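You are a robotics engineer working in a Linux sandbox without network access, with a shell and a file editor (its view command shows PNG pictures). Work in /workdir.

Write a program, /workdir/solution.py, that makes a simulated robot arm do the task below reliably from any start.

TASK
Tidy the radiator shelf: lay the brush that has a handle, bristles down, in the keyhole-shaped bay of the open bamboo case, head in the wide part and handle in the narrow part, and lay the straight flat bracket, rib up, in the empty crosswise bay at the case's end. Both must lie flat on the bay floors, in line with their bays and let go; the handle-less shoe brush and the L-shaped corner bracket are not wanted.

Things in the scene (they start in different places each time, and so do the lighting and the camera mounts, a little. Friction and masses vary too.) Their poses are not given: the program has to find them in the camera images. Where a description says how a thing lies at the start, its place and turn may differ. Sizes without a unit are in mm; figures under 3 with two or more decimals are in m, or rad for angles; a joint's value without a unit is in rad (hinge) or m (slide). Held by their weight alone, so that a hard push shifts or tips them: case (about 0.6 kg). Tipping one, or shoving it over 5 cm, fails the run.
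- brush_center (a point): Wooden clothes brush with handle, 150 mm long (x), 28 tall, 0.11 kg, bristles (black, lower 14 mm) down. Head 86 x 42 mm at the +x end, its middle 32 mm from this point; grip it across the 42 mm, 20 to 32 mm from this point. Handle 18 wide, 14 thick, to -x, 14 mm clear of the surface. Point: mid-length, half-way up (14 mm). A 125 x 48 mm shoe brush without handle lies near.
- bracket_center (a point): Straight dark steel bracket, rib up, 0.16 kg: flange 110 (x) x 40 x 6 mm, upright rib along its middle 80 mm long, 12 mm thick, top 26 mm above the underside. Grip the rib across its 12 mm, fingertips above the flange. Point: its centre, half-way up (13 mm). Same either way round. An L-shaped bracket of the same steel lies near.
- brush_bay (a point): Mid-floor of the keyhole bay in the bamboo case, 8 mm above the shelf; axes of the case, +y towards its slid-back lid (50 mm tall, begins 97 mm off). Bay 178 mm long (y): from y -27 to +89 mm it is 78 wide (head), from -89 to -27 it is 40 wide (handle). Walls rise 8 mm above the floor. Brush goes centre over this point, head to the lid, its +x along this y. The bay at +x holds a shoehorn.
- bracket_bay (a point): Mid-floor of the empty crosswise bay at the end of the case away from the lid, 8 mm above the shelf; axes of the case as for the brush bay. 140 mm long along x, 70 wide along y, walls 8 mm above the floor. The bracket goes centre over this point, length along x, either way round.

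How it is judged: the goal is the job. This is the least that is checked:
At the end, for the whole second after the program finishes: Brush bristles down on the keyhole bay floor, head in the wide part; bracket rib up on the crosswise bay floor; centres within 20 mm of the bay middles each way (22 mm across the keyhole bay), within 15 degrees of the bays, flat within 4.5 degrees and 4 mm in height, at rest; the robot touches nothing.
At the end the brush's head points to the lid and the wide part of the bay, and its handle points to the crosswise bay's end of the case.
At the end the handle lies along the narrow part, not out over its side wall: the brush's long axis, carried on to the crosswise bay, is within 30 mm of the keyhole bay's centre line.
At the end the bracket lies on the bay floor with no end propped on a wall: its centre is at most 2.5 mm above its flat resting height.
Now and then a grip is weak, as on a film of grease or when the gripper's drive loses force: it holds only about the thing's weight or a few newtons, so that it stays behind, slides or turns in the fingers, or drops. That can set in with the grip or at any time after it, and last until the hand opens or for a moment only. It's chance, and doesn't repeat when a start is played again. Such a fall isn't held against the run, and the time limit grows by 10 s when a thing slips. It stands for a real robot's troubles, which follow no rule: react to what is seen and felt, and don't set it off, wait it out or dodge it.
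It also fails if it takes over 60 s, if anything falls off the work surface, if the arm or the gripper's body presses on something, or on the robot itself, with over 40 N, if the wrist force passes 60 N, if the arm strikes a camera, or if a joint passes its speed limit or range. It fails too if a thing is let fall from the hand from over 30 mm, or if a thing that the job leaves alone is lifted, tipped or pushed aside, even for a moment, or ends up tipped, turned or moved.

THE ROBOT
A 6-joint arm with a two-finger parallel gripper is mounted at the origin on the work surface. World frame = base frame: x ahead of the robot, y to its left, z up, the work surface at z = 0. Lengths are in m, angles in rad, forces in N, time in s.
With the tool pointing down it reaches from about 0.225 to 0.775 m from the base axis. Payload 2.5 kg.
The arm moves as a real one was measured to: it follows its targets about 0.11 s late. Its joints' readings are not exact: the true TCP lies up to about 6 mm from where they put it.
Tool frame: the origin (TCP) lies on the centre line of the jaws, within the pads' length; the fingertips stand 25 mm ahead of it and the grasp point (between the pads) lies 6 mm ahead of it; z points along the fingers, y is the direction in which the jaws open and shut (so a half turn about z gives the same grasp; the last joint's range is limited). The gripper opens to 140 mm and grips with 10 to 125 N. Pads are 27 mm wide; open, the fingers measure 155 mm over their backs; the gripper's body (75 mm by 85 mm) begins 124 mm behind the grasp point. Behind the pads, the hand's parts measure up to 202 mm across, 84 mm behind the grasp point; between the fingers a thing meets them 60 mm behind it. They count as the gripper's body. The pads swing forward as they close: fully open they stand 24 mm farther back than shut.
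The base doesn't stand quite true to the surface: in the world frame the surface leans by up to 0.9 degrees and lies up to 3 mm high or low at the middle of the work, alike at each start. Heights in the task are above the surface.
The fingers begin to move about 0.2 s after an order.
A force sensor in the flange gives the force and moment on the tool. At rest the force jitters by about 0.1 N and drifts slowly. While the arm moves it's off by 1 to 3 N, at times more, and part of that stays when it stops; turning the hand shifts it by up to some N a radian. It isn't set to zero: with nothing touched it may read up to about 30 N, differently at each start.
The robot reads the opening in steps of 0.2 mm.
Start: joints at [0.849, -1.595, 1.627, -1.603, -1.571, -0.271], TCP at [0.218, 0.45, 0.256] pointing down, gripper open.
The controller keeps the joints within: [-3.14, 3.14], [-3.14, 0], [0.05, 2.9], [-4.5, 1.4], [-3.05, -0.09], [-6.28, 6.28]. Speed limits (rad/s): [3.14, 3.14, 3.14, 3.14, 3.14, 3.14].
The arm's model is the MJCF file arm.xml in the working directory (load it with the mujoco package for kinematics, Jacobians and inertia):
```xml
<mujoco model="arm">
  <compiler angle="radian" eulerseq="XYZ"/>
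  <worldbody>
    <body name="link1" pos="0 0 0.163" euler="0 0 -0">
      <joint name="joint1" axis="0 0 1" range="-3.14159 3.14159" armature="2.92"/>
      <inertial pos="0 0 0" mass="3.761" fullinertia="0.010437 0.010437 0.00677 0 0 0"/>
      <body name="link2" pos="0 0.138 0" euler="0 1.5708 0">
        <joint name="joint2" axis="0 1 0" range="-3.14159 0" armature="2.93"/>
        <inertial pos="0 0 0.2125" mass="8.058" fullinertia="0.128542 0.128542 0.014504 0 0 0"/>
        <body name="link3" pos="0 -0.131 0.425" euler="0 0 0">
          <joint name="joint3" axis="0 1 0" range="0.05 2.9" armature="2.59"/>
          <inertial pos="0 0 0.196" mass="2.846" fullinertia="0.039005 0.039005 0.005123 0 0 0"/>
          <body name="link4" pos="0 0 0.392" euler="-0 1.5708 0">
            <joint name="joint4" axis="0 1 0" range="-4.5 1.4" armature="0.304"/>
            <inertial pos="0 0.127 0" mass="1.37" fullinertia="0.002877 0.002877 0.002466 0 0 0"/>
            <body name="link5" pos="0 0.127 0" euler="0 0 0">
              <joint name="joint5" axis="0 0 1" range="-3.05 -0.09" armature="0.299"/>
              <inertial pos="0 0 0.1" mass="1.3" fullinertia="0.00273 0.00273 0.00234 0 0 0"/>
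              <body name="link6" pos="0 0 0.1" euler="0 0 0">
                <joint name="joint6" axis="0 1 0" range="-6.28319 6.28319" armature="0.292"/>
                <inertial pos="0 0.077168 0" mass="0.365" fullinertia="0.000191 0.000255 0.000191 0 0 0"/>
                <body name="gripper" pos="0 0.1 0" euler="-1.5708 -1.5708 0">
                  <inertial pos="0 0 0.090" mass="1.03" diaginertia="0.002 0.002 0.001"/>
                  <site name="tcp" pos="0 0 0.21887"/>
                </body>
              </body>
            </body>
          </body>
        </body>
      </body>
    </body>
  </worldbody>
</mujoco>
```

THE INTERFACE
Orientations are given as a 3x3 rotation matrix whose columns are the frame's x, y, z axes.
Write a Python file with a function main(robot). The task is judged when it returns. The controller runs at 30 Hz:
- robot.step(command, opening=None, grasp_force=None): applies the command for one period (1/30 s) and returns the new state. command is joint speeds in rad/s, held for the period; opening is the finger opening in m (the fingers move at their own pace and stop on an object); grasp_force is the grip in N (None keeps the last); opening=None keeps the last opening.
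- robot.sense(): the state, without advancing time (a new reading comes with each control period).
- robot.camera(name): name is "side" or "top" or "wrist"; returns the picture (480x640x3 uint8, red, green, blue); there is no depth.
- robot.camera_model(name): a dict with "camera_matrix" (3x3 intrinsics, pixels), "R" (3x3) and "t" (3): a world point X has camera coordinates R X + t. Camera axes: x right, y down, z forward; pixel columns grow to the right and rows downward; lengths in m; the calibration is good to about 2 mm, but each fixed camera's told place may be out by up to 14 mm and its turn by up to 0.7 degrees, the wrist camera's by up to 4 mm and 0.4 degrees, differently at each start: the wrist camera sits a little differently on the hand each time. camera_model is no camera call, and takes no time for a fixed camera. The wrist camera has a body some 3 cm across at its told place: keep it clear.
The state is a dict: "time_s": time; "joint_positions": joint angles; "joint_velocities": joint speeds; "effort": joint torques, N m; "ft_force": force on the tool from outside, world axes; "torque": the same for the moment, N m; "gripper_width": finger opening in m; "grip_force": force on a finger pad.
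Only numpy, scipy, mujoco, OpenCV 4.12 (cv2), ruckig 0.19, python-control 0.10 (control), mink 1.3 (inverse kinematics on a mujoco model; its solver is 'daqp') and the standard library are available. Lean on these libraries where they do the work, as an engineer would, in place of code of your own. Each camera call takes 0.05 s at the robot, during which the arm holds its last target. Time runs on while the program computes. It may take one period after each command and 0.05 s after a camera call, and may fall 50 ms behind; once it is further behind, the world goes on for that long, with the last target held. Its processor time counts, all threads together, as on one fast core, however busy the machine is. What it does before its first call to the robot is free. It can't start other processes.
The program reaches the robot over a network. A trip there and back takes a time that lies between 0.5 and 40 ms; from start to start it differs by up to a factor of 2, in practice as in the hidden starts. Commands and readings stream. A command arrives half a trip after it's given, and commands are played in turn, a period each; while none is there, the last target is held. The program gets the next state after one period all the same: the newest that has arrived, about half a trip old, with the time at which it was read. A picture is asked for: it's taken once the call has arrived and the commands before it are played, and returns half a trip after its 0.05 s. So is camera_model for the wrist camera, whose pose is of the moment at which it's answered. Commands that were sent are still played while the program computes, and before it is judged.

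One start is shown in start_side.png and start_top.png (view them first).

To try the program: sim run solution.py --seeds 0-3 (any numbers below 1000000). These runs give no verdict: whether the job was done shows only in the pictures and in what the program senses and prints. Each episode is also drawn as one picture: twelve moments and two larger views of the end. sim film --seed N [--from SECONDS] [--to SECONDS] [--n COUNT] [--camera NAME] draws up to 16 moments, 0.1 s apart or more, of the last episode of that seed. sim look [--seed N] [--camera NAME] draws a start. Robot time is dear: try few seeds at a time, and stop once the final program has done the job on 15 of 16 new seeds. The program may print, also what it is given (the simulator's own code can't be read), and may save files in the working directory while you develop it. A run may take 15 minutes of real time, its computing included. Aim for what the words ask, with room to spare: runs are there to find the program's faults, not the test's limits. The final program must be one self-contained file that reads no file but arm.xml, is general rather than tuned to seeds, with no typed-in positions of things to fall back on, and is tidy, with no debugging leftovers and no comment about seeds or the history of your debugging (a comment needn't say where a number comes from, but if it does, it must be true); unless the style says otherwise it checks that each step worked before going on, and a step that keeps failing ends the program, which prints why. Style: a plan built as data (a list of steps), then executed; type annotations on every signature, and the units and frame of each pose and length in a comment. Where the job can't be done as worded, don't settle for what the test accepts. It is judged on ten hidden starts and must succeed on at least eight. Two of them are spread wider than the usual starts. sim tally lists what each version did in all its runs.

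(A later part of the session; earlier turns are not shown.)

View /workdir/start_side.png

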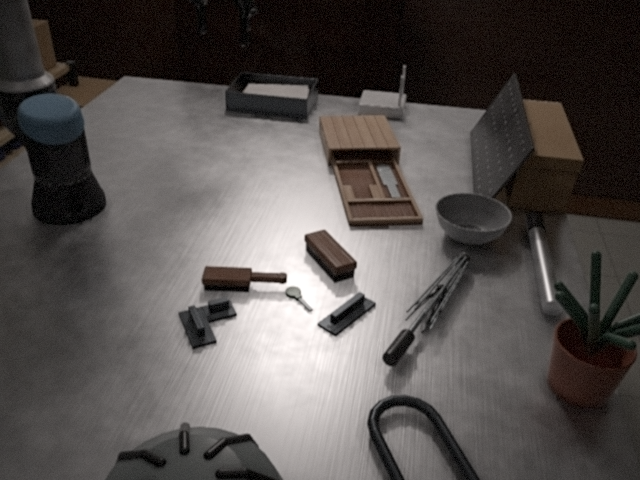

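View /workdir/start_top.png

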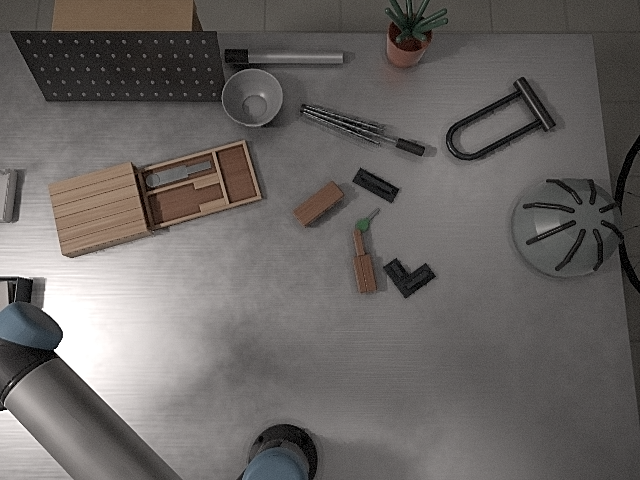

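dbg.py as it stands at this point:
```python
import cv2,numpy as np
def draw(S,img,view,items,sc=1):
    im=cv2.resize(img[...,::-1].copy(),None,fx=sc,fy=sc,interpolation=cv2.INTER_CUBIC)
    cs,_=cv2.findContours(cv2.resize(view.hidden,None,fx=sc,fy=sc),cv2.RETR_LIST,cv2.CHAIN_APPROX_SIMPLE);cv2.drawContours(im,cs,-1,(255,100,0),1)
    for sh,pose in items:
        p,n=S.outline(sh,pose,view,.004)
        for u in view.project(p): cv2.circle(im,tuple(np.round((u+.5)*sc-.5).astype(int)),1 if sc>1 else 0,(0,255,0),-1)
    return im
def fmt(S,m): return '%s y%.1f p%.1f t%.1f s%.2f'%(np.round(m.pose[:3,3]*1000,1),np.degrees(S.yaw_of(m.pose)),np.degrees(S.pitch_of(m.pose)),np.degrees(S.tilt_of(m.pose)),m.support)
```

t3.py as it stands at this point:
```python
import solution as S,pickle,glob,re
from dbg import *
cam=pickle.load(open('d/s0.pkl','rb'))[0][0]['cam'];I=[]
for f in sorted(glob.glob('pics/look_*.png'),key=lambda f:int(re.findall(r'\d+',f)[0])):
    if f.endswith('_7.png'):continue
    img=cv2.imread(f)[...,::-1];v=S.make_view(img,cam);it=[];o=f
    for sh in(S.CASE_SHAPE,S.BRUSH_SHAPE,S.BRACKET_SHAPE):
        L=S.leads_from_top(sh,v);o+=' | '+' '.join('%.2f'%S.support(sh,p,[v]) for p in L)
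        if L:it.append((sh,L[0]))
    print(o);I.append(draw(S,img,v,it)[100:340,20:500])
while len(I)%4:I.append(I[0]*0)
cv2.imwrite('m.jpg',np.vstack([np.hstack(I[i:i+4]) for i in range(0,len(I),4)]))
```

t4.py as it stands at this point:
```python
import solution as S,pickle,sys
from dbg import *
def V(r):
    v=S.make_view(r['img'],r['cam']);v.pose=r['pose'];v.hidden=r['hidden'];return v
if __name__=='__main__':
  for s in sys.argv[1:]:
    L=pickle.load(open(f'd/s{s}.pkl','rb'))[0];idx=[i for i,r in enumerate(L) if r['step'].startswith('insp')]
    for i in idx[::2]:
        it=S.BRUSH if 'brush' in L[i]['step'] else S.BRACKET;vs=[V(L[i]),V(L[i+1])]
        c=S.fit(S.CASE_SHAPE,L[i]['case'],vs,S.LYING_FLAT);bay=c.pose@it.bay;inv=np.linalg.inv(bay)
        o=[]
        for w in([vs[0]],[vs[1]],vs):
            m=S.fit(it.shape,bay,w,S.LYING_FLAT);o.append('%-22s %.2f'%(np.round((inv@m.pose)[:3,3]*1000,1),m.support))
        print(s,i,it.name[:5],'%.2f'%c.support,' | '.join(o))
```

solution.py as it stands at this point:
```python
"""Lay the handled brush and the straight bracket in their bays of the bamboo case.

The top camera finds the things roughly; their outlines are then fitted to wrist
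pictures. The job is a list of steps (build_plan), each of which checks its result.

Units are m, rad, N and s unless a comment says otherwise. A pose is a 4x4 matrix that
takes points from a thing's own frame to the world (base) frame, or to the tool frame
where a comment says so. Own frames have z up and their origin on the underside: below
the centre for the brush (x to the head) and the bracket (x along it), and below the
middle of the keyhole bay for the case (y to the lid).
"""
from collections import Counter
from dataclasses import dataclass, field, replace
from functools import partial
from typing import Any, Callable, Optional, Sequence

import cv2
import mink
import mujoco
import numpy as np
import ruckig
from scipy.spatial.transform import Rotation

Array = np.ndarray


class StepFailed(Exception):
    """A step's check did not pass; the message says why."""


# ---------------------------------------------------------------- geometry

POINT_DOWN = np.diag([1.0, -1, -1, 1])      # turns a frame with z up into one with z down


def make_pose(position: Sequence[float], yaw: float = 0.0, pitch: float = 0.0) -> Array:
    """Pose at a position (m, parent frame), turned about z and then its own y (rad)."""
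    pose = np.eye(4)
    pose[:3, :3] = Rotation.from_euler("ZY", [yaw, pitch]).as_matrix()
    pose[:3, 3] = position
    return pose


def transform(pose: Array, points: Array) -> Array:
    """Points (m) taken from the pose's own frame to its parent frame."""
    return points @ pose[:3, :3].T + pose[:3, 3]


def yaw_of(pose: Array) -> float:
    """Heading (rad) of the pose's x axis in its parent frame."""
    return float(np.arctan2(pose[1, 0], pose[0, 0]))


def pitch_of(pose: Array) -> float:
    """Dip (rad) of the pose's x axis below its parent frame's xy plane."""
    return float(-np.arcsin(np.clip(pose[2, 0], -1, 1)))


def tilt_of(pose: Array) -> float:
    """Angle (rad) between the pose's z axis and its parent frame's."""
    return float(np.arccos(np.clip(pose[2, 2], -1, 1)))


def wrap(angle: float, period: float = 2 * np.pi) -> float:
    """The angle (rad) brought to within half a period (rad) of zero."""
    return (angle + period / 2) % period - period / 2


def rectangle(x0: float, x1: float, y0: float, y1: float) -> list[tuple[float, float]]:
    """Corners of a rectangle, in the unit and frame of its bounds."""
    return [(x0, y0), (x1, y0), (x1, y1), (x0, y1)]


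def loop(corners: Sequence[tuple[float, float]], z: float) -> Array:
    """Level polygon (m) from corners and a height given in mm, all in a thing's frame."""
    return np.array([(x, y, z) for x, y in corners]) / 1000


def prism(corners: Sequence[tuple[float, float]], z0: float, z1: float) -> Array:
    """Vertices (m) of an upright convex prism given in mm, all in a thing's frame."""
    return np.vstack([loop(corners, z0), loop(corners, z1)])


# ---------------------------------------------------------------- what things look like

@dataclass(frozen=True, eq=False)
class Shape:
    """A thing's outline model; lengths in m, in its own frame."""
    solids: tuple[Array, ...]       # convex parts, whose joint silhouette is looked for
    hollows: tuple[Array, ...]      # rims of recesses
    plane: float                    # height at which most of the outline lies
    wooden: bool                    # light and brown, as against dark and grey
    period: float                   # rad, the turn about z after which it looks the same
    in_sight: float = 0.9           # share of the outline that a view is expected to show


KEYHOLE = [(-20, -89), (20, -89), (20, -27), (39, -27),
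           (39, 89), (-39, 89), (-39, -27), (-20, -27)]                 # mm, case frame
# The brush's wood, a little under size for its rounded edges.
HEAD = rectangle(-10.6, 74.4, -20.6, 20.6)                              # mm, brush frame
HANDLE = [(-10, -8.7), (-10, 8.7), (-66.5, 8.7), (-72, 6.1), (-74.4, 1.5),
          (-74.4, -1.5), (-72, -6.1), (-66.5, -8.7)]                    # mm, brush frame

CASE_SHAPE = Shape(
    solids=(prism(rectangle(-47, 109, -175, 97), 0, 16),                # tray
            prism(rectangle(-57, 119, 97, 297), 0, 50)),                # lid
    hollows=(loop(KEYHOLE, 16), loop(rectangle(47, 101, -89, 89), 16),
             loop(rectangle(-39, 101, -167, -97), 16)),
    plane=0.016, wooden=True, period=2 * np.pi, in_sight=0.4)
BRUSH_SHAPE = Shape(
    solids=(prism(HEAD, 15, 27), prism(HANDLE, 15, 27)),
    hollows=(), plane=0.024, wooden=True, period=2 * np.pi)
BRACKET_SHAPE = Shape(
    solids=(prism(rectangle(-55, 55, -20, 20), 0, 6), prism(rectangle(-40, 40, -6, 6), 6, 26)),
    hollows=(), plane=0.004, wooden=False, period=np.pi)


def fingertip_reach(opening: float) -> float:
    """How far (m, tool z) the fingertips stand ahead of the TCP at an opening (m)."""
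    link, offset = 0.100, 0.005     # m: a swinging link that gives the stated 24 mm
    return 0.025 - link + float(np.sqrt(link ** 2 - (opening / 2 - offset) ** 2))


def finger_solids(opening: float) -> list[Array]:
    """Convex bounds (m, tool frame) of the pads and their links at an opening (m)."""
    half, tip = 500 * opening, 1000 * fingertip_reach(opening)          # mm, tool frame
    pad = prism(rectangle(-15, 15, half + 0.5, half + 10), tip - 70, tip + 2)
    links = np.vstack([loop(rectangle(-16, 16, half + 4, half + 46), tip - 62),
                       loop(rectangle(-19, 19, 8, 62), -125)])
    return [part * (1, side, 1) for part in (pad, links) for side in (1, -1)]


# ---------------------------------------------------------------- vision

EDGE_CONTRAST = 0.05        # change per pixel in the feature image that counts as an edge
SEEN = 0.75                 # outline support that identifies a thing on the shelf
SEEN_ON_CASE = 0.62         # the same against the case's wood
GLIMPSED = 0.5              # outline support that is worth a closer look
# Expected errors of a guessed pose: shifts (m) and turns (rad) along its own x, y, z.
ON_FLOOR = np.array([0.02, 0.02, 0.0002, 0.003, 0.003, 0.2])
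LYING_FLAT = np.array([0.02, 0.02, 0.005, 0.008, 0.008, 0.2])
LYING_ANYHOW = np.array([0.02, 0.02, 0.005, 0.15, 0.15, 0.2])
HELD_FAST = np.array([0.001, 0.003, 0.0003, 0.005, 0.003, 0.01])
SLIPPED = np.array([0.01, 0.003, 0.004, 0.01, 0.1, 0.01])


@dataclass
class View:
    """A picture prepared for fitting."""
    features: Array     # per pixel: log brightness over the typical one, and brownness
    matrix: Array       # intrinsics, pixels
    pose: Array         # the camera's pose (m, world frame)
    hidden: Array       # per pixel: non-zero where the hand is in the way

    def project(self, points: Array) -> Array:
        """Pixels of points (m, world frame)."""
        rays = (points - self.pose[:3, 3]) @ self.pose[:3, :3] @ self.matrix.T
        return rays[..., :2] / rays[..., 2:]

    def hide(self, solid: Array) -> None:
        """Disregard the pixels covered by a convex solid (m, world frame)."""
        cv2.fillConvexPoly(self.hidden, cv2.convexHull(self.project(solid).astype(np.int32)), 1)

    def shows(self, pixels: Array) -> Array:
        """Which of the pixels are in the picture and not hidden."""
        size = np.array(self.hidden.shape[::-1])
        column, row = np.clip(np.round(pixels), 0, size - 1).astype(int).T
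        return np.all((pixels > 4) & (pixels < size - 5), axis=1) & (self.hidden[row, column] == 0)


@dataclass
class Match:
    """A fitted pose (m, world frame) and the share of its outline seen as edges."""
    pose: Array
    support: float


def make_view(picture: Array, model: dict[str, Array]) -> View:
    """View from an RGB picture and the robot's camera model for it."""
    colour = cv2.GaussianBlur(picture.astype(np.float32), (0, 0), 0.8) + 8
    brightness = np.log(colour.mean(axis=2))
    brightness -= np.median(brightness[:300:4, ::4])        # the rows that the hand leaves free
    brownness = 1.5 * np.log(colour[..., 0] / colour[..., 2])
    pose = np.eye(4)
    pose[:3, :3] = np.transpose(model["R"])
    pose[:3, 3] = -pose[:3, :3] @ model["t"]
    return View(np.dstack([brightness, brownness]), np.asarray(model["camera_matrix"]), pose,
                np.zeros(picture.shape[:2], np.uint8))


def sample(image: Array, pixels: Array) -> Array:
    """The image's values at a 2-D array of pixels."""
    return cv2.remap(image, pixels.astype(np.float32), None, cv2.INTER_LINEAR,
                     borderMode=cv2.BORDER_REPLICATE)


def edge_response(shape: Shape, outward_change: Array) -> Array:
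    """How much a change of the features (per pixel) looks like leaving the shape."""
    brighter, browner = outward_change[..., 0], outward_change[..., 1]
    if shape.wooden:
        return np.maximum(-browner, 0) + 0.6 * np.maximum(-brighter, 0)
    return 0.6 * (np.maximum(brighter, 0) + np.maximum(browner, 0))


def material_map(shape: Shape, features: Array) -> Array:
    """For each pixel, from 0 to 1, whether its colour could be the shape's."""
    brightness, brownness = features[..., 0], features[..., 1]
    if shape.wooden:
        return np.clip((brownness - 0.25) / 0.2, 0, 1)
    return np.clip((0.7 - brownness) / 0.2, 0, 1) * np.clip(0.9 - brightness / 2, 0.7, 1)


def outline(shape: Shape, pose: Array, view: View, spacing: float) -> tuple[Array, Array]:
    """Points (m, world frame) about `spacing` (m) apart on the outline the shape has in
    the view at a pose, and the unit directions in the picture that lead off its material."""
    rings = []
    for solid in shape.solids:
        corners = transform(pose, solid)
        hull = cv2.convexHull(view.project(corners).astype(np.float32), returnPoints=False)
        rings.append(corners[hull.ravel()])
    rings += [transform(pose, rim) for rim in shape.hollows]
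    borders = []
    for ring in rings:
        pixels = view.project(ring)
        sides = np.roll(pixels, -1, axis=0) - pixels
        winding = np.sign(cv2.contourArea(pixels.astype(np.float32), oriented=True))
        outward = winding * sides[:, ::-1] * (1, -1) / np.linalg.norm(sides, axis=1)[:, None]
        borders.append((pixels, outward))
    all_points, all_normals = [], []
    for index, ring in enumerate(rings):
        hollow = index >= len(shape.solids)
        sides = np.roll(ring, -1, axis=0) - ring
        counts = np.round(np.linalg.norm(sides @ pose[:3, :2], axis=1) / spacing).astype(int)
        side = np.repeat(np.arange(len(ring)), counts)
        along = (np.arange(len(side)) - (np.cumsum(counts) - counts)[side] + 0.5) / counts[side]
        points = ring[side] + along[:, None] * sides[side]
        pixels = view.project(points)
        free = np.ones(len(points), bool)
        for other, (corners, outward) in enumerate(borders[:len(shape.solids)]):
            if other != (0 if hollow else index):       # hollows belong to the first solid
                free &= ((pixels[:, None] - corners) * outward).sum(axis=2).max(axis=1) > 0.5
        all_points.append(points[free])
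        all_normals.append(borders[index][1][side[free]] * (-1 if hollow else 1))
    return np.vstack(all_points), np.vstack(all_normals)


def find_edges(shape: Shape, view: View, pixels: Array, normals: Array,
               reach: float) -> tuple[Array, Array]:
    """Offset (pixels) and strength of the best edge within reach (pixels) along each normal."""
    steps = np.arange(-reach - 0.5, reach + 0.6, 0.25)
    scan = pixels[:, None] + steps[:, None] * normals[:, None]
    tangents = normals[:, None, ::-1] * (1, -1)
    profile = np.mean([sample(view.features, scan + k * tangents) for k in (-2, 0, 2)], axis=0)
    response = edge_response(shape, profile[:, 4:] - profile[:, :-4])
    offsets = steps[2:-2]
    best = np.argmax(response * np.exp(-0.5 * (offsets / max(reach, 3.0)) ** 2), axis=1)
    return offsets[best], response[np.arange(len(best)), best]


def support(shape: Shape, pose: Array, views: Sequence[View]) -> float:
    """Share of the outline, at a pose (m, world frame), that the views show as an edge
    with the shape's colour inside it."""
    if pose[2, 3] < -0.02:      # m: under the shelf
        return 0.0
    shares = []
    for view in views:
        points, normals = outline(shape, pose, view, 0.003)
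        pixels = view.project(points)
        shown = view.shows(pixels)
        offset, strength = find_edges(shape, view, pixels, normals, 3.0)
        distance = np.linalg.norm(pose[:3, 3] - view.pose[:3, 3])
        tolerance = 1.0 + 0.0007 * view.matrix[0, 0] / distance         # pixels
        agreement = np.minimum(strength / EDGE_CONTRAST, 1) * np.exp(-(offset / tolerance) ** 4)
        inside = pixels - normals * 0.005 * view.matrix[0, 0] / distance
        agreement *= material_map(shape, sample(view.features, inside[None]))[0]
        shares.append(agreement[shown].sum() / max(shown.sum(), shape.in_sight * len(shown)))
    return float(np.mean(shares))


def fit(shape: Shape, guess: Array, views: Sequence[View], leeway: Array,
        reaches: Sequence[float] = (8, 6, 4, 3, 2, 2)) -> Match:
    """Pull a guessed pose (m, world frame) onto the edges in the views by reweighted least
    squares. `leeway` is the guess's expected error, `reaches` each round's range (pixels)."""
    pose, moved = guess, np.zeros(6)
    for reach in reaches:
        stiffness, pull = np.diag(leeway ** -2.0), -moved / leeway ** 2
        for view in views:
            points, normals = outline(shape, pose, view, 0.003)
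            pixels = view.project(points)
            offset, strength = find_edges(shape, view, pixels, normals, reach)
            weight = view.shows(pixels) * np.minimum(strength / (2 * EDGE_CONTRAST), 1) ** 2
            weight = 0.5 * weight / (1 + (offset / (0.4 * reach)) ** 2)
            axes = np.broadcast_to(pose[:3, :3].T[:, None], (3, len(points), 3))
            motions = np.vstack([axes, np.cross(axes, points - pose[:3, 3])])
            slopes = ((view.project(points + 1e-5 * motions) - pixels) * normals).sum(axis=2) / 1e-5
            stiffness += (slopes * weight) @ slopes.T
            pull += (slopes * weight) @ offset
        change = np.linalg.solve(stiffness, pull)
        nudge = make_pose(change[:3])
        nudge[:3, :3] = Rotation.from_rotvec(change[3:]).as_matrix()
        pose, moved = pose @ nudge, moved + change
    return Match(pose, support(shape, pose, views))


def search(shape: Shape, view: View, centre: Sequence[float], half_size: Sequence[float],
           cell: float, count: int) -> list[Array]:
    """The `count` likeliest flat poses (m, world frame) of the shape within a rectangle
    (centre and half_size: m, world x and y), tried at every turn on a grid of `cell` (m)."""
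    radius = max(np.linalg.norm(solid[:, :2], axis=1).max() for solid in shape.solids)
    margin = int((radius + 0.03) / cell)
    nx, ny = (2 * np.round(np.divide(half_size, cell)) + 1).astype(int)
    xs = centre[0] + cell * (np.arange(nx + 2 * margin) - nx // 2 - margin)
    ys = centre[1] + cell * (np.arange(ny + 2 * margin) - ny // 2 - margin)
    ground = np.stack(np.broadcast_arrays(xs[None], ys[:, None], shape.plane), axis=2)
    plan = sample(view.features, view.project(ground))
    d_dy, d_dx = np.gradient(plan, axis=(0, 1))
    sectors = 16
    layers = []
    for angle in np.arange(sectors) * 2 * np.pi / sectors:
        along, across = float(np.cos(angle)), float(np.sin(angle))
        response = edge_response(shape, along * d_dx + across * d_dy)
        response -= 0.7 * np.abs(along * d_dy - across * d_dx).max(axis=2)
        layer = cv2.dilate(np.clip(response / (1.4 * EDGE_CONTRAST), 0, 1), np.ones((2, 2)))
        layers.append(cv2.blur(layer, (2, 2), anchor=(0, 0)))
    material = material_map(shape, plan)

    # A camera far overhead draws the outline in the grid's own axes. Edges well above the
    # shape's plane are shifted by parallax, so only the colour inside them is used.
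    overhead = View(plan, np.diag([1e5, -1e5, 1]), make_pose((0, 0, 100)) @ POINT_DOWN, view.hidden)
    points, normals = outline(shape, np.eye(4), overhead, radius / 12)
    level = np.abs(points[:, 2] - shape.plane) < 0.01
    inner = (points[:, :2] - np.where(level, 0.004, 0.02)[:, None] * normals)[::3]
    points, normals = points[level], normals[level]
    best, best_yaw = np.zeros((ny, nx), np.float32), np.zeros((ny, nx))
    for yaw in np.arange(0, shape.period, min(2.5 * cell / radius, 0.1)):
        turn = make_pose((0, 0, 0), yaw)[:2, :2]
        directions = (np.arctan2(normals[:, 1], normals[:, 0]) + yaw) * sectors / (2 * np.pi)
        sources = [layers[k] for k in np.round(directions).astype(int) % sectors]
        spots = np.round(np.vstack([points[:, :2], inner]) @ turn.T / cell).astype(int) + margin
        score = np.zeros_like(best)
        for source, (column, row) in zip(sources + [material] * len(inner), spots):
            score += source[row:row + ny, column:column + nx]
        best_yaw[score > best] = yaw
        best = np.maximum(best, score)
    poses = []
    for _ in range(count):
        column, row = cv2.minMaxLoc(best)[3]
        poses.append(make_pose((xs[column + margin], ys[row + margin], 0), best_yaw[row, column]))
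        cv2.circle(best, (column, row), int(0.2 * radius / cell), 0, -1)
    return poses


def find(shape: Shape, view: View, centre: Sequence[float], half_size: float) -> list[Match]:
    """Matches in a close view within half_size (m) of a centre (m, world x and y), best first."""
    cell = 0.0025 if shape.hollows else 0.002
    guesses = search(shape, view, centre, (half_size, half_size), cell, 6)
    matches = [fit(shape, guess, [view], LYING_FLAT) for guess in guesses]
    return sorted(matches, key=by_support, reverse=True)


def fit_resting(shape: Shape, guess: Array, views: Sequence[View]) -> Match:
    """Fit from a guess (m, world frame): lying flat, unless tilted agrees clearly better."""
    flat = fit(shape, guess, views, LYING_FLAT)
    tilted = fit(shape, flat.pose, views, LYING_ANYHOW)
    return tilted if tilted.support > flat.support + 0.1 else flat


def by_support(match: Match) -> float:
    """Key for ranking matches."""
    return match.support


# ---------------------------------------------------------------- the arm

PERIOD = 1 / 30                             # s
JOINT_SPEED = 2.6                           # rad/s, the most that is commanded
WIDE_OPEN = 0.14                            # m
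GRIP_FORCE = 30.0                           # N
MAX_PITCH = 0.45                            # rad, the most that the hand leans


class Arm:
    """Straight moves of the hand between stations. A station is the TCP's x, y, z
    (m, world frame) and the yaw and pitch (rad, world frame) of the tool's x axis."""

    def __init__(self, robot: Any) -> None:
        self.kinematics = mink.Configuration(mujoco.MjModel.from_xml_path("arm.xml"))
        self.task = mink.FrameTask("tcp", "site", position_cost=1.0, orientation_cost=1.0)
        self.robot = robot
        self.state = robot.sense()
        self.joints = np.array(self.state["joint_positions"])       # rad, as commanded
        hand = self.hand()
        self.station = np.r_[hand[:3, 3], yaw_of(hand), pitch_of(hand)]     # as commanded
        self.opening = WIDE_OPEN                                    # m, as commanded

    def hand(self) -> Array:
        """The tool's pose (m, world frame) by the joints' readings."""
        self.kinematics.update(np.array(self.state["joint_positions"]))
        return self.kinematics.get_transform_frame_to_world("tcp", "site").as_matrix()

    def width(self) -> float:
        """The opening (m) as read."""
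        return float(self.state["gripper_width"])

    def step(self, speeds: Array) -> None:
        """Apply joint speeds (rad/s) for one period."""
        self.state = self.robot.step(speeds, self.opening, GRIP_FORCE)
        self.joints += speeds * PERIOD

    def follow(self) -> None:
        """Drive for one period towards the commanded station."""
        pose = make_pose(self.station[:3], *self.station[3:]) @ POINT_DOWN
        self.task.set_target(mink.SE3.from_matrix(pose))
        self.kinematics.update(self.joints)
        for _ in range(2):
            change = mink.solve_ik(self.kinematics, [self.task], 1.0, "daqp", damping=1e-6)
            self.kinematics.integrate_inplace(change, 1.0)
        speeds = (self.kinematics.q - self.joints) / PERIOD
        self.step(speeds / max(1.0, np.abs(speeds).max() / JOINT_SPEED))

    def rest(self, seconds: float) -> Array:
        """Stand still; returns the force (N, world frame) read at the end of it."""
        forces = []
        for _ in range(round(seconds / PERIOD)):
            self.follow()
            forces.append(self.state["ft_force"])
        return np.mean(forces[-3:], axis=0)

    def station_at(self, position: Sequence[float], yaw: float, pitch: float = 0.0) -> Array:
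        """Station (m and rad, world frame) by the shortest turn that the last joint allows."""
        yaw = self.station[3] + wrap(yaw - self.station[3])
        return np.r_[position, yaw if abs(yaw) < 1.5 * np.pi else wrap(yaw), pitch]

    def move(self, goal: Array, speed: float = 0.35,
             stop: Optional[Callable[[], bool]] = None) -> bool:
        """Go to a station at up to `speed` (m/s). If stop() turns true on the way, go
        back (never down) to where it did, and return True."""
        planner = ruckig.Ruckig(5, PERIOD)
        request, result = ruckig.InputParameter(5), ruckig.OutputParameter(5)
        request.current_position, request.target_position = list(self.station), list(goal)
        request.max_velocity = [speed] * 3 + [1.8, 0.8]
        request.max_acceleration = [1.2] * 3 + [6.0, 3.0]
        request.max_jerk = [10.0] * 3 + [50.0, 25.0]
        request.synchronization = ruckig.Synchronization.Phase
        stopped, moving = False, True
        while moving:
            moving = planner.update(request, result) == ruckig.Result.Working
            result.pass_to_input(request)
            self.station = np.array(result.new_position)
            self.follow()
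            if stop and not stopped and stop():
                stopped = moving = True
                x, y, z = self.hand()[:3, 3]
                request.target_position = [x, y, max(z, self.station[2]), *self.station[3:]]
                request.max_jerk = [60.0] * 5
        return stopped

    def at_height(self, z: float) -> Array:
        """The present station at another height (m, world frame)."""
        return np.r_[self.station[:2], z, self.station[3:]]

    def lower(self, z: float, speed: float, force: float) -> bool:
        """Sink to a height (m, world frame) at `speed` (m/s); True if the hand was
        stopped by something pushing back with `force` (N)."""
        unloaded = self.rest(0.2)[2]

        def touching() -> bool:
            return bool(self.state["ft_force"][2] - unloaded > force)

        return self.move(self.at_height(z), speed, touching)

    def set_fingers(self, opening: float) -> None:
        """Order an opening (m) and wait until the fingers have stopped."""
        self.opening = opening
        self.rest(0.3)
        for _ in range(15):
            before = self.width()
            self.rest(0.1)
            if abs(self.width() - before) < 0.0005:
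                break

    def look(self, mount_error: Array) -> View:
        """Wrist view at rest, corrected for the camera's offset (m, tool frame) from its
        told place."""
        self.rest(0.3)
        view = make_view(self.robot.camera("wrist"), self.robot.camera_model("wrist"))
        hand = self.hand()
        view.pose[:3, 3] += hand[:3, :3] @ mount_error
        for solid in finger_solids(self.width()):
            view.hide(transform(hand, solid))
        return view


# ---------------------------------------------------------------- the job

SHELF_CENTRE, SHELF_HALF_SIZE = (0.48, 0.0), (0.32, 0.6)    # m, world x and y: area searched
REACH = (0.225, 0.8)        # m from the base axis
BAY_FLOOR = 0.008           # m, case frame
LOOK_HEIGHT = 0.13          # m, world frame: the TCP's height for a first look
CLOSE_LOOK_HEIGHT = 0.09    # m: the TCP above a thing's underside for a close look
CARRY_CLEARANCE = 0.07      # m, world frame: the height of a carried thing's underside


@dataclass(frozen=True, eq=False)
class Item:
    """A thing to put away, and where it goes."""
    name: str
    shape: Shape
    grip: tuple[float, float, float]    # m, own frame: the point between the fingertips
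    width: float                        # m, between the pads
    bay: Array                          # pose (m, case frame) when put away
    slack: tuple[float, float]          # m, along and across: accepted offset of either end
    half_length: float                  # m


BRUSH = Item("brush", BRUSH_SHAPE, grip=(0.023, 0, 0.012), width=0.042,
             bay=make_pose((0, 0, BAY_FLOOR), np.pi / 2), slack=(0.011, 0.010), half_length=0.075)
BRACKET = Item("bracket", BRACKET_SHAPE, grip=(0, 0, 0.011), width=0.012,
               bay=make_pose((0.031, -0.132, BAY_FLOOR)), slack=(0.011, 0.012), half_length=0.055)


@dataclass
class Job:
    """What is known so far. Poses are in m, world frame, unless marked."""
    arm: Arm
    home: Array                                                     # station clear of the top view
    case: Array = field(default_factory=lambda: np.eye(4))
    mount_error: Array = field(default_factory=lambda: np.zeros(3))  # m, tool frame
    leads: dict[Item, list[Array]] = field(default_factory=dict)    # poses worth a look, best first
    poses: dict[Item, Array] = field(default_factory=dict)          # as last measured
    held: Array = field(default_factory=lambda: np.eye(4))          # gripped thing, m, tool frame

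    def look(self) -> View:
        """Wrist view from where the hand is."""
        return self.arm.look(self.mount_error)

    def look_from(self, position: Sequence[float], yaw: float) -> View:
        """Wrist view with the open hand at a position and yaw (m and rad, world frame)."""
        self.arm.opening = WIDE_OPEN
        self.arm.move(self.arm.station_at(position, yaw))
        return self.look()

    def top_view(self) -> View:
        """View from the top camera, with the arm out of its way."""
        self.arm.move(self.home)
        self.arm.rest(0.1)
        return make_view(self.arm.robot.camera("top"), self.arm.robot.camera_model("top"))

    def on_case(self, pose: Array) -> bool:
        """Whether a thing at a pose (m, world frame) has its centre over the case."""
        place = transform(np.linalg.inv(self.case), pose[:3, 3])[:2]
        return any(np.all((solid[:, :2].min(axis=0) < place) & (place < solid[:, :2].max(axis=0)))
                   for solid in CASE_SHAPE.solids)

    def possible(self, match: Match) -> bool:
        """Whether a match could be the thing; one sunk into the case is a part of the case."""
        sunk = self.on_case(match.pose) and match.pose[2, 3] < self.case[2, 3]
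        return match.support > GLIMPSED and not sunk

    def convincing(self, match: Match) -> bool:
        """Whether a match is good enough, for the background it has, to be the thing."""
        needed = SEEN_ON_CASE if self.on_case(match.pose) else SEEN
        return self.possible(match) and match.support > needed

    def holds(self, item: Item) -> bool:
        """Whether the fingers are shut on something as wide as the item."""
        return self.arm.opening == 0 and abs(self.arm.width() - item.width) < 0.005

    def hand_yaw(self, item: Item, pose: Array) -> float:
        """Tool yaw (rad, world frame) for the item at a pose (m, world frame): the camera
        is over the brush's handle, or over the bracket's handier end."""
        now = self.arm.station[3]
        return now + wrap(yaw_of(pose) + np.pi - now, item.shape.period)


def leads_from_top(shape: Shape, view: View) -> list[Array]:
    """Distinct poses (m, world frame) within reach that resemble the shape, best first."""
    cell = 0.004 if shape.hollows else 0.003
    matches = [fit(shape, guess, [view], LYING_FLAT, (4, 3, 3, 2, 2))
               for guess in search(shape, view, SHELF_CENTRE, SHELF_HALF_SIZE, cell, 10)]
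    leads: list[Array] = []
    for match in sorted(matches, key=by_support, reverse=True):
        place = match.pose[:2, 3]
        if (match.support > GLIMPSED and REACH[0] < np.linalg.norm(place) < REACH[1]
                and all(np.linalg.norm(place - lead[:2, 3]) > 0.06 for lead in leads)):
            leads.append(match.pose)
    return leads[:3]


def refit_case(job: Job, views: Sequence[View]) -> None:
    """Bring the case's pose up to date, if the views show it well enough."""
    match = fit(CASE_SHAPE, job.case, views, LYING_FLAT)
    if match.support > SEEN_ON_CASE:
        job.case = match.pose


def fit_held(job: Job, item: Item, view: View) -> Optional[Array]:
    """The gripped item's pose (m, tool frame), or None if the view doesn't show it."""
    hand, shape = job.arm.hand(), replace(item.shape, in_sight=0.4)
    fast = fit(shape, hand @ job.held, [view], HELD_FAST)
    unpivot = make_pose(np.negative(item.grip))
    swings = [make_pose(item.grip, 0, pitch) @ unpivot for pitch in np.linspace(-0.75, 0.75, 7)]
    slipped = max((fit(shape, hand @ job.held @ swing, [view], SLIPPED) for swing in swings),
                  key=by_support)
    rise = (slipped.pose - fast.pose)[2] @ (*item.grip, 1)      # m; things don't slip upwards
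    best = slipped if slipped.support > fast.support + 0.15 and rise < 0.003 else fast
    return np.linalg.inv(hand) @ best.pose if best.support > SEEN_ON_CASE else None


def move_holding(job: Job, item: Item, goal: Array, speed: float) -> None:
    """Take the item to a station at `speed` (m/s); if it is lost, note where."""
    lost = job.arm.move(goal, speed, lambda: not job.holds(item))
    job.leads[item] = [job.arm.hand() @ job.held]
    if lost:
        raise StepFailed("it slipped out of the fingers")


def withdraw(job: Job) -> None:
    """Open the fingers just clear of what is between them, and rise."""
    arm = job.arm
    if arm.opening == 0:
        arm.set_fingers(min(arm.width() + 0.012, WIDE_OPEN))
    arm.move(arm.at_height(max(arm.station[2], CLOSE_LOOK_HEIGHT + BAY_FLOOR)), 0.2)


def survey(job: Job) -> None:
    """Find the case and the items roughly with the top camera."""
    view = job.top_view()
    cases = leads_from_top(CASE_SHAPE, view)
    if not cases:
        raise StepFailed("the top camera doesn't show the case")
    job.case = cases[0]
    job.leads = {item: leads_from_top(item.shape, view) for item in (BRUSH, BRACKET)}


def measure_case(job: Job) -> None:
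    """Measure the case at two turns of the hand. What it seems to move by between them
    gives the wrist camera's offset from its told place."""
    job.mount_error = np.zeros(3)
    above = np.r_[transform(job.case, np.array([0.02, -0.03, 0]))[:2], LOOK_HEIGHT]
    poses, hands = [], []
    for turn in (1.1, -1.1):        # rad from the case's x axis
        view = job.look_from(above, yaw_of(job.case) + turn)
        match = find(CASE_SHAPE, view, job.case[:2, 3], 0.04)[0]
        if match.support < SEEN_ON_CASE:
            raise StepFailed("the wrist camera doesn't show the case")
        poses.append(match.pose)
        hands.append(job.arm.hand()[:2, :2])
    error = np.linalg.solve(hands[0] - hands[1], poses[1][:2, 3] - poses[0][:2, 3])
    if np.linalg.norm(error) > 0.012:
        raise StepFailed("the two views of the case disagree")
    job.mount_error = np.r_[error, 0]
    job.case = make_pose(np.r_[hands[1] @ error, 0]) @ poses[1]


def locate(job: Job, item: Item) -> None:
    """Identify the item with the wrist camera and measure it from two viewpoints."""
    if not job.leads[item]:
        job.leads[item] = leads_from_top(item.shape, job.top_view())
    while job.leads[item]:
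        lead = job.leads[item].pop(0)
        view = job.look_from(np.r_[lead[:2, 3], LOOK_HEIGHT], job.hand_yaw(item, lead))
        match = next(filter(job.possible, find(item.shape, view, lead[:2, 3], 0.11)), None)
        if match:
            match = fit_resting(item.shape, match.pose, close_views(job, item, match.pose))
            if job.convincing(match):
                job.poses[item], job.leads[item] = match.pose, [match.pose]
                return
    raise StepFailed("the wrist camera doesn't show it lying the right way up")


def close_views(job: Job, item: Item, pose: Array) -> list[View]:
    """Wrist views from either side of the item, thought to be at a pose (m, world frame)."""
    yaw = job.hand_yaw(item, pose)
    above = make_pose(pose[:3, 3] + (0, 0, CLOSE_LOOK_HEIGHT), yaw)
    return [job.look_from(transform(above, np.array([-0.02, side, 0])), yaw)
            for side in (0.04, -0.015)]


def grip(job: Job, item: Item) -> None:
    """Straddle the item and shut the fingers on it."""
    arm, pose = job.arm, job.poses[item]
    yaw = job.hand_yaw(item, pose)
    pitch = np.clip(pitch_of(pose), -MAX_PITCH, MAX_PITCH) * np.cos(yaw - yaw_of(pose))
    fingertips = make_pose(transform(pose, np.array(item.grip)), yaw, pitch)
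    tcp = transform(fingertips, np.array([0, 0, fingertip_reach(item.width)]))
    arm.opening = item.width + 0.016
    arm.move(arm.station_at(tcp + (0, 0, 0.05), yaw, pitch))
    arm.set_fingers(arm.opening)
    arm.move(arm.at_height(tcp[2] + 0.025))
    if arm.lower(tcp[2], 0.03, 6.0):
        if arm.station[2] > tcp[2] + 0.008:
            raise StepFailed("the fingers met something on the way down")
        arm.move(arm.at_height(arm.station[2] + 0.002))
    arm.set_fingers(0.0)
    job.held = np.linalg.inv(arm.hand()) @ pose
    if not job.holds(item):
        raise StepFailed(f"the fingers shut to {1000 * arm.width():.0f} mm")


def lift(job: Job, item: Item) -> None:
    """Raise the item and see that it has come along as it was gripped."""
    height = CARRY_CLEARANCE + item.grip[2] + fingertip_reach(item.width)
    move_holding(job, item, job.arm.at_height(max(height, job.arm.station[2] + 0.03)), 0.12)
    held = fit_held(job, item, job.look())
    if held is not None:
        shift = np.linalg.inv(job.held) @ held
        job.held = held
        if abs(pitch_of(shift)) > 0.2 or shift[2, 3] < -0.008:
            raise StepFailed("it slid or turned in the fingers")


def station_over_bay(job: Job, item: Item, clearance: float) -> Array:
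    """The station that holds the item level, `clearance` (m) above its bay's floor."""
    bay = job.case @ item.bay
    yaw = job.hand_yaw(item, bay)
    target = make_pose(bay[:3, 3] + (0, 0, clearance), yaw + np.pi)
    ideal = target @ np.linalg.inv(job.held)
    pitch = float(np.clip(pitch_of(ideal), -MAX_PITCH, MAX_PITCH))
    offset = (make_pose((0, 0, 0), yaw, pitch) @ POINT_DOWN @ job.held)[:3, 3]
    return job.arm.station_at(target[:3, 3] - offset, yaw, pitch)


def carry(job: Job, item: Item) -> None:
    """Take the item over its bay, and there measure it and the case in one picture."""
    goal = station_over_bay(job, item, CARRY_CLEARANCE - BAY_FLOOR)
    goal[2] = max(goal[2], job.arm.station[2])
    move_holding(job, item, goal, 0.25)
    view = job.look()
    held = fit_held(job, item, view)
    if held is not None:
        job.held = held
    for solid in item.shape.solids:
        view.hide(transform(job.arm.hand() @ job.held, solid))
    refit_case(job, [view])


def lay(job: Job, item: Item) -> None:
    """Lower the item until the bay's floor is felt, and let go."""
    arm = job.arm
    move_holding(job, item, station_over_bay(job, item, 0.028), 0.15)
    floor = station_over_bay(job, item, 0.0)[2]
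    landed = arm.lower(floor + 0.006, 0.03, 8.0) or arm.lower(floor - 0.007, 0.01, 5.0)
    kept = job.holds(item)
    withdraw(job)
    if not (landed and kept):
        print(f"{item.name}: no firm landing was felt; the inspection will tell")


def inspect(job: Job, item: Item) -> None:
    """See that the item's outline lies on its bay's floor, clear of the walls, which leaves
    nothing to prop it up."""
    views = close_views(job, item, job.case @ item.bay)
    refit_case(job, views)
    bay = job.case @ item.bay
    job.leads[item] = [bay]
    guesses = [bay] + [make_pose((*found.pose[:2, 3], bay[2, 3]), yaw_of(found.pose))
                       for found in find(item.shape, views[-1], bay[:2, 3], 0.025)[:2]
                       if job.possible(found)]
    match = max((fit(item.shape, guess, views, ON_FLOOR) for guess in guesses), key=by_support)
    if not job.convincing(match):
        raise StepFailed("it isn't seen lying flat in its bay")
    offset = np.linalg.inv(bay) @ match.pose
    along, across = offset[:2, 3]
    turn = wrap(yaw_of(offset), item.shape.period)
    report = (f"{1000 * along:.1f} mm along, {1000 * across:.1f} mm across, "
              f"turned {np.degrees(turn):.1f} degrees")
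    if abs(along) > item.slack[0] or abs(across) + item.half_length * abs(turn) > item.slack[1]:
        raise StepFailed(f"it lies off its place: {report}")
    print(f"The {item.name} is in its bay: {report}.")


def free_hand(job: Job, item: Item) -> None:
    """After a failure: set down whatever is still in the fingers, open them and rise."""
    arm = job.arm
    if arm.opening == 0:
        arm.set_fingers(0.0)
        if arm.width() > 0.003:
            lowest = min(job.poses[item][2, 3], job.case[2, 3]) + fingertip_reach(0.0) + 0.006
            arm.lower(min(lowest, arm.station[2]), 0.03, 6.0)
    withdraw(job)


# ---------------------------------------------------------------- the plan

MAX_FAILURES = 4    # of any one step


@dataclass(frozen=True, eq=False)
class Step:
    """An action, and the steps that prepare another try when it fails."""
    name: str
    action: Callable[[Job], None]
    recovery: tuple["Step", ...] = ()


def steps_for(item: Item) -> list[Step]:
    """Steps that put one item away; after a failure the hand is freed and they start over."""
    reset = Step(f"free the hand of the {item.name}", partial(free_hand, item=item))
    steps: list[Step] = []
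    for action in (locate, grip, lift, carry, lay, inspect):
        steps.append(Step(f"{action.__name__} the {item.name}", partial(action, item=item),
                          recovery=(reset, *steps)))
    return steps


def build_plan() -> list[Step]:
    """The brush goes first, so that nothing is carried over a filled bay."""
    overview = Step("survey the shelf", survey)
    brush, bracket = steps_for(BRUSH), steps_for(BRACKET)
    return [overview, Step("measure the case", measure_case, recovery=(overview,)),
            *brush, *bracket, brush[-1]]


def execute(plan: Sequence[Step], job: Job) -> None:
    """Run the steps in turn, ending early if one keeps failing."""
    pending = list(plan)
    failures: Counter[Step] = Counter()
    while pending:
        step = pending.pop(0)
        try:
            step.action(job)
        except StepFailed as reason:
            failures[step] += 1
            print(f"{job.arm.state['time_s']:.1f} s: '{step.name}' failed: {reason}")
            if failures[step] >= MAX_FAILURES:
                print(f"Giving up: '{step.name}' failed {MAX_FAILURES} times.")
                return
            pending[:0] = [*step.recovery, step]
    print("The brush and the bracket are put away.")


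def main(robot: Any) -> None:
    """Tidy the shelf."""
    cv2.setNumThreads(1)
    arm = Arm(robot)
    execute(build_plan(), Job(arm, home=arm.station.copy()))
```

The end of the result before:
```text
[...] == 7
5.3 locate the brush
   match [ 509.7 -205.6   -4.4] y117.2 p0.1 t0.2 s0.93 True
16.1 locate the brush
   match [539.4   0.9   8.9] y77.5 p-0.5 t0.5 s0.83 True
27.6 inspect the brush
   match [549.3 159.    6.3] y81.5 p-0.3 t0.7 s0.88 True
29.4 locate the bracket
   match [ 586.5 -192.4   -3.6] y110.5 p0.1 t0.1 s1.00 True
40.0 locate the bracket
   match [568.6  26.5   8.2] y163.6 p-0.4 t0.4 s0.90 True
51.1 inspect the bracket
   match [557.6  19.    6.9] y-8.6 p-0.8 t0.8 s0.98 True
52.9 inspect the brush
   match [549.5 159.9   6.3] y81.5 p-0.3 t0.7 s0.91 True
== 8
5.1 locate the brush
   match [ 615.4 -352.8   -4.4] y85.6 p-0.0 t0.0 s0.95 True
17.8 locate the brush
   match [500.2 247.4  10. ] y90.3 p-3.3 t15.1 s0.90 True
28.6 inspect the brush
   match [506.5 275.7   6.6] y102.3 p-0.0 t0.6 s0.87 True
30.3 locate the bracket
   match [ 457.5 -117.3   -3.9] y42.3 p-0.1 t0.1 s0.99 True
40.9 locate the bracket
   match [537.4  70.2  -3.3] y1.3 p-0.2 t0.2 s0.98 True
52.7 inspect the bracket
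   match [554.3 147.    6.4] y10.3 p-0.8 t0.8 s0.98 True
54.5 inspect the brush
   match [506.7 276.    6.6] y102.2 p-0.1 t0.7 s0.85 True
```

```bash
cd /workdir; python - <<'E'
s=open('solution.py').read()
def R(a,b):
    global s
    assert s.count(a)==1,a
    s=s.replace(a,b)
R("""    if pose[2, 3] < -0.02:      # m: under the shelf
        return 0.0
""","")
R('''one sunk into the case is a part of the case."""
        sunk = self.on_case(match.pose) and match.pose[2, 3] < self.case[2, 3]
        return match.support > GLIMPSED and not sunk''','''one sunk into the case or shelf is not."""
        lowest = self.case[2, 3] - (0 if self.on_case(match.pose) else 0.025)   # m, world frame
        return match.support > GLIMPSED and match.pose[2, 3] > lowest''')
open('solution.py','w').write(s)
E
cat > t6.py <<'E'
import solution as S,pickle,glob,re
from dbg import *
for f in sorted(glob.glob('d/s*.pkl')):
    L=pickle.load(open(f,'rb'))[0];r=L[0];v=S.make_view(r['img'],r['cam'])
    print(f,[fmt(S,S.Match(p,S.support(S.CASE_SHAPE,p,[v]))) for p in S.leads_from_top(S.CASE_SHAPE,v)[:2]],np.round(L[3]['case'][:3,3]*1000))
E
python t6.py; python t3.py | cut -c6-32 | paste - - -
```

```text
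d/s0.pkl ['[564.5 131.1  -2.4] y-17.1 p-0.1 t0.7 s0.94', '[585.4 198.3  -2.4] y-17.1 p0.1 t0.3 s0.57'] [556. 127.  -2.]
d/s1.pkl ['[578.3 317.7  -5.8] y15.5 p0.6 t1.1 s0.77'] [592. 295.  -1.]
d/s15.pkl [] [620. 276.   1.]
d/s18.pkl ['[540.7 156.5 -15.2] y-15.6 p-0.2 t0.2 s0.83'] [538. 147.   0.]
d/s2.pkl ['[556.  223.9   1.9] y-14.1 p-0.5 t0.8 s0.93', '[573.  292.5   1.2] y-14.3 p-0.2 t0.2 s0.54'] [545. 219.  -3.]
d/s22.pkl ['[430.2 254.5   1.9] y5.0 p-0.2 t0.6 s0.74'] [436. 257.  -5.]
d/s3.pkl ['[477.5 248.2  -4.9] y3.0 p-0.3 t0.3 s0.82'] [478. 253.  -0.]
d/s4.pkl ['[598.8 134.2 -13.2] y-15.2 p-0.1 t0.2 s0.91', '[614.5 201.3  -5.9] y-15.3 p0.1 t0.1 s0.55'] [608. 130.  -5.]
d/s5.pkl ['[477.1 317.2 -15.2] y-7.8 p-0.1 t0.5 s0.68'] [477. 314.  -4.]
d/s6.pkl ['[597.6 258.9  -6.7] y-3.8 p-0.1 t0.4 s0.90', '[603.  328.7  -8.2] y-3.9 p0.1 t0.1 s0.56'] [606. 257.  -0.]
d/s7.pkl ['[543.2 157.5  -4.8] y-9.0 p-0.4 t0.6 s0.91', '[554.7 226.9  -5.1] y-9.0 p0.0 t0.2 s0.52'] [548. 155.  -2.]
d/s8.pkl ['[502.7 268.5  -2.6] y9.6 p-0.4 t0.4 s0.86', '[491.4 338.8  -4.1] y9.7 p-0.1 t0.2 s0.55'] [502. 272.  -2.]
look_1.png | 0.75 | 0.97 0.	look_2.png | 0.91 0.51 | 0.	look_3.png | 0.82 | 0.95 0.
look_4.png | 0.91 0.55 0.53	look_5.png | 0.67 | 0.94 0.	look_6.png | 0.89 0.57 | 0.
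look_8.png | 0.90 0.53 | 0.	look_9.png | 0.86 0.56 | 0.	look_10.png | 0.82 | 0.91 0
look_11.png | 0.88 | 0.97 0	look_12.png | 0.87 | 0.98 0	look_13.png | 0.82 | 0.97 0
look_14.png | 0.55 | 0.94 0	look_15.png | 0.70 | 0.97 0	look_16.png |  | 0.92 | 0.9
look_17.png | 0.75 | 0.98 0	look_18.png | 0.71 | 0.89 0	look_19.png | 0.83 | 0.96 0
look_20.png | 0.73 | 0.97 0	look_21.png | 0.80 | 0.87 0	look_22.png | 0.94 0.51 0.5
look_23.png | 0.74 | 0.97 0	look_24.png | 0.81 | 0.92 0	look_25.png | 0.87 0.51 | 0
look_26.png | 0.57 | 0.93 0	look_27.png | 0.76 | 0.92 0
```

```bash
cd /workdir; cat > t7.py <<'E'
import solution as S,pickle,glob,re
from dbg import *
from t4 import V
S.material_map=lambda sh,f:np.clip((f[...,1]-.1)/.2,0,1)
cam=pickle.load(open('d/s0.pkl','rb'))[0][0]['cam']
for k in (1,5,10,14,15,16,18,20,23,26):
    v=S.make_view(cv2.imread(f'pics/look_{k}.png')[...,::-1],cam);p=S.leads_from_top(S.CASE_SHAPE,v)[0]
    P,n=S.outline(S.CASE_SHAPE,p,v,.003);b=S.sample(v.features,(v.project(P)-2*n)[None])[0,:,1]
    print(k,'img',np.round(np.percentile(v.features[:300,:,1],[10,25,50,75]),2),'wood',np.round(np.percentile(b,[5,25,50]),2))
for f in sorted(glob.glob('d/s*.pkl')):
    print(f,' '.join('%.2f'%np.percentile(V(r).features[:300,:,1],25) for r in pickle.load(open(f,'rb'))[0]))
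E
python t7.py
```

```text
1 img [0.09 0.1  0.11 0.29] wood [0.35 0.42 0.45]
5 img [0.05 0.05 0.06 0.18] wood [0.34 0.38 0.41]
10 img [0.14 0.17 0.18 0.21] wood [0.41 0.48 0.5 ]
14 img [0.06 0.06 0.07 0.16] wood [0.27 0.33 0.37]
15 img [0.05 0.06 0.07 0.17] wood [0.35 0.4  0.43]
16 img [0.1  0.11 0.12 0.18] wood [0.24 0.31 0.34]
18 img [0.04 0.04 0.05 0.15] wood [0.29 0.36 0.4 ]
20 img [0.05 0.06 0.06 0.16] wood [0.34 0.39 0.41]
23 img [0.01 0.02 0.03 0.13] wood [0.31 0.37 0.4 ]
26 img [0.07 0.08 0.08 0.17] wood [0.3  0.35 0.38]
d/s0.pkl 0.12 0.18 0.19 0.18 0.18 0.18 0.18 0.19 0.19 0.19 0.19 0.18 0.19 0.18 0.19 0.19 0.19 0.19 0.19
d/s1.pkl 0.10 0.17 0.16 0.16 0.17 0.17 0.16 0.16 0.16 0.16 0.16 0.16 0.16 0.16 0.16 0.16 0.16 0.16 0.16
d/s15.pkl 0.11 0.16 0.16 0.15 0.15 0.15 0.15 0.15 0.15 0.15 0.16 0.16 0.15 0.16 0.15 0.15 0.15 0.16 0.16 0.16 0.16 0.15
d/s18.pkl 0.07 0.16 0.15 0.15 0.15 0.15 0.15 0.15 0.15 0.15 0.15 0.15 0.15 0.15 0.15 0.15 0.15 0.15 0.15
d/s2.pkl 0.09 0.17 0.17 0.17 0.17 0.17 0.17 0.17 0.17 0.17 0.17 0.17 0.17 0.17 0.17 0.17 0.17 0.16 0.17 0.16 0.16 0.09 0.17 0.17 0.17 0.17 0.17 0.17 0.17
d/s22.pkl 0.02 0.07 0.07 0.07 0.07 0.07 0.07 0.07 0.07 0.07 0.07 0.06 0.07 0.07 0.07 0.07 0.07 0.07 0.07
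d/s3.pkl 0.09 0.17 0.17 0.17 0.17 0.17 0.16 0.17 0.17 0.17 0.17 0.17 0.17 0.17 0.17 0.17 0.17 0.17 0.16 0.16 0.17 0.16 0.17 0.16 0.17 0.17 0.17
d/s4.pkl 0.13 0.18 0.19 0.18 0.18 0.18 0.18 0.19 0.18 0.19 0.19 0.19 0.18 0.19 0.19 0.19 0.19 0.18 0.19 0.19 0.19 0.18 0.18 0.19 0.19 0.18 0.19
d/s5.pkl 0.05 0.15 0.15 0.15 0.15 0.15 0.15 0.16 0.15 0.16 0.15 0.16 0.16 0.16 0.15 0.15 0.15 0.15 0.15 0.16 0.16 0.16 0.16 0.16 0.16 0.16 0.16 0.15 0.15
d/s6.pkl 0.12 0.20 0.21 0.20 0.20 0.19 0.19 0.21 0.21 0.21 0.20 0.20 0.21 0.21 0.21 0.20 0.20 0.20 0.20 0.20 0.19 0.20 0.19 0.19 0.19 0.19 0.21 0.21
d/s7.pkl 0.06 0.13 0.13 0.12 0.12 0.12 0.12 0.13 0.12 0.13 0.12 0.13 0.12 0.13 0.13 0.13 0.13 0.12 0.12 0.13 0.12 0.12 0.12 0.12 0.12 0.12 0.12 0.13
d/s8.pkl 0.08 0.14 0.14 0.13 0.14 0.13 0.13 0.14 0.14 0.14 0.14 0.14 0.14 0.14 0.14 0.14 0.14 0.14 0.14 0.13 0.13 0.14 0.14 0.13 0.13 0.14 0.14
```

```bash
cd /workdir; python - <<'E'
s=open('solution.py').read()
def R(a,b):
    global s
    assert s.count(a)==1,a
    s=s.replace(a,b)
R("""    brightness -= np.median(brightness[:300:4, ::4])        # the rows that the hand leaves free
    brownness = 1.5 * np.log(colour[..., 0] / colour[..., 2])
""","""    brownness = 1.5 * np.log(colour[..., 0] / colour[..., 2])
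    scene = np.s_[:300:4, ::4]      # the rows that the hand leaves free
    brightness -= np.median(brightness[scene])
    brownness -= np.percentile(brownness[scene], 20)        # the shelf's grey in this light
""")
R("per pixel: log brightness over the typical one, and brownness","per pixel: log brightness and brownness, relative to the scene")
R("(brownness - 0.25) / 0.2","(brownness - 0.05) / 0.1")
R("(0.7 - brownness) / 0.2","(0.55 - brownness) / 0.2")
open('solution.py','w').write(s)
E
python t6.py | cut -c1-110; python t3.py | cut -c6-; OMP_NUM_THREADS=1 python t5.py
```

```text
d/s0.pkl ['[564.5 131.1  -2.4] y-17.1 p-0.1 t0.7 s0.96', '[585.6 198.4  -2.9] y-17.1 p0.1 t0.3 s0.59'] [556. 1
d/s1.pkl ['[578.3 317.7  -5.7] y15.5 p0.6 t1.1 s0.85', '[561.6 387.1  -9.1] y15.5 p0.4 t0.7 s0.51'] [592. 295.
d/s15.pkl ['[620.2 287.8  -8.3] y-15.2 p-0.1 t0.8 s0.89'] [620. 276.   1.]
d/s18.pkl ['[540.7 156.5 -15.2] y-15.6 p-0.2 t0.2 s0.91', '[559.3 224.4 -13.9] y-15.4 p-0.0 t0.1 s0.51'] [538.
d/s2.pkl ['[556.  223.9   2. ] y-14.1 p-0.5 t0.8 s0.97', '[573.  292.5   1.2] y-14.3 p-0.2 t0.2 s0.56'] [545. 
d/s22.pkl ['[430.2 254.5   1.8] y5.0 p-0.2 t0.6 s0.97', '[425.1 325.1  -2. ] y4.8 p-0.2 t0.3 s0.60'] [436. 257
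d/s3.pkl ['[477.5 248.2  -5. ] y3.0 p-0.3 t0.3 s0.90', '[5.424e+02 1.720e+02 3.000e-01] y-177.3 p0.1 t0.2 s0.5
d/s4.pkl ['[598.8 134.2 -13.2] y-15.2 p-0.1 t0.2 s0.92', '[614.5 201.3  -5.9] y-15.3 p0.1 t0.1 s0.56'] [608. 1
d/s5.pkl ['[477.1 317.2 -15.2] y-7.8 p-0.2 t0.5 s0.86'] [477. 314.  -4.]
d/s6.pkl ['[597.6 258.9  -6.7] y-3.8 p-0.1 t0.4 s0.97', '[603.  328.7  -8.2] y-3.9 p0.1 t0.1 s0.60'] [606. 257
d/s7.pkl ['[543.3 157.5  -4.9] y-9.0 p-0.4 t0.5 s0.97', '[554.7 226.9  -5.1] y-9.0 p0.0 t0.2 s0.54'] [548. 155
d/s8.pkl ['[502.7 268.6  -2.6] y9.6 p-0.3 t0.4 s0.97', '[491.2 341.   -4.5] y9.7 p-0.2 t0.3 s0.59'] [502. 272.
look_1.png | 0.84 | 0.98 0.57 0.55 | 0.98 0.65
look_2.png | 0.95 0.55 | 0.97 0.76 0.71 | 0.95 0.68 0.63
look_3.png | 0.90 | 0.96 0.67 0.65 | 0.99 0.71
look_4.png | 0.94 0.56 0.55 | 0.91 0.68 0.65 | 0.96
look_5.png | 0.85 | 0.96 0.65 0.62 | 0.94 0.75 0.64
look_6.png | 0.96 0.60 0.52 | 0.93 0.79 0.57 | 0.98
look_8.png | 0.96 0.56 0.52 | 0.94 0.68 0.64 | 0.98 0.64
look_9.png | 0.97 0.61 0.54 | 0.96 0.78 0.61 | 0.98 0.61
look_10.png | 0.84 | 0.92 0.81 0.64 | 0.94 0.70
look_11.png | 0.97 0.57 0.50 | 0.99 0.71 0.71 | 0.98
look_12.png | 0.89 | 0.98 0.59 0.57 | 0.97
look_13.png | 0.88 0.50 | 0.97 0.69 0.62 | 0.99 0.71
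look_14.png | 0.91 0.52 | 0.97 0.59 0.58 | 1.00 0.61
look_15.png | 0.83 | 0.98 0.64 0.60 | 0.99 0.80 0.60
look_16.png | 0.87 | 0.95 0.60 0.60 | 0.99
look_17.png | 0.82 | 0.98 0.74 0.56 | 0.96 0.68 0.58
look_18.png | 0.98 0.60 0.53 | 0.98 0.73 0.59 | 1.00 0.70 0.58
look_19.png | 0.90 | 0.97 0.64 0.63 | 0.99 0.51
look_20.png | 0.95 0.54 0.52 | 0.99 0.63 0.61 | 0.98 0.77 0.61
look_21.png | 0.92 0.50 | 0.88 0.72 0.64 | 0.98 0.53
look_22.png | 0.98 0.55 0.53 | 0.99 0.74 0.71 | 1.00 0.64
look_23.png | 0.97 0.60 0.53 | 0.98 0.71 0.68 | 1.00 0.70
look_24.png | 0.87 0.53 | 0.93 0.68 0.62 | 0.97 0.62 0.56
look_25.png | 0.94 0.55 | 0.98 0.75 0.63 | 0.99 0.71 0.65
look_26.png | 0.88 | 0.96 0.74 0.51 | 0.98 0.67 0.61
look_27.png | 0.91 | 0.94 0.74 0.65 | 0.97 0.56 0.50
F case bracket [0.5 0.  0.  0.  0.  0. ] 0
F case brush [0.76 0.65 0.64 0.63 0.62 0.61] 0.57
F shelf bracket [0.79 0.77 0.73 0.71 0.7  0.63] 0.55
F shelf brush [0.69 0.65 0.62 0.61 0.6  0.59] 0.59
T bay bracket [0.85 0.94 0.97 0.97 0.97 0.97] 0.97
T bay brush [0.5  0.84 0.84 0.85 0.86 0.86] 0.89
T shelf bracket [0.88 0.93 0.96 0.98 0.98 0.99] 0.99
T shelf brush [0.91 0.93 0.93 0.95 0.95 0.95] 0.95
```

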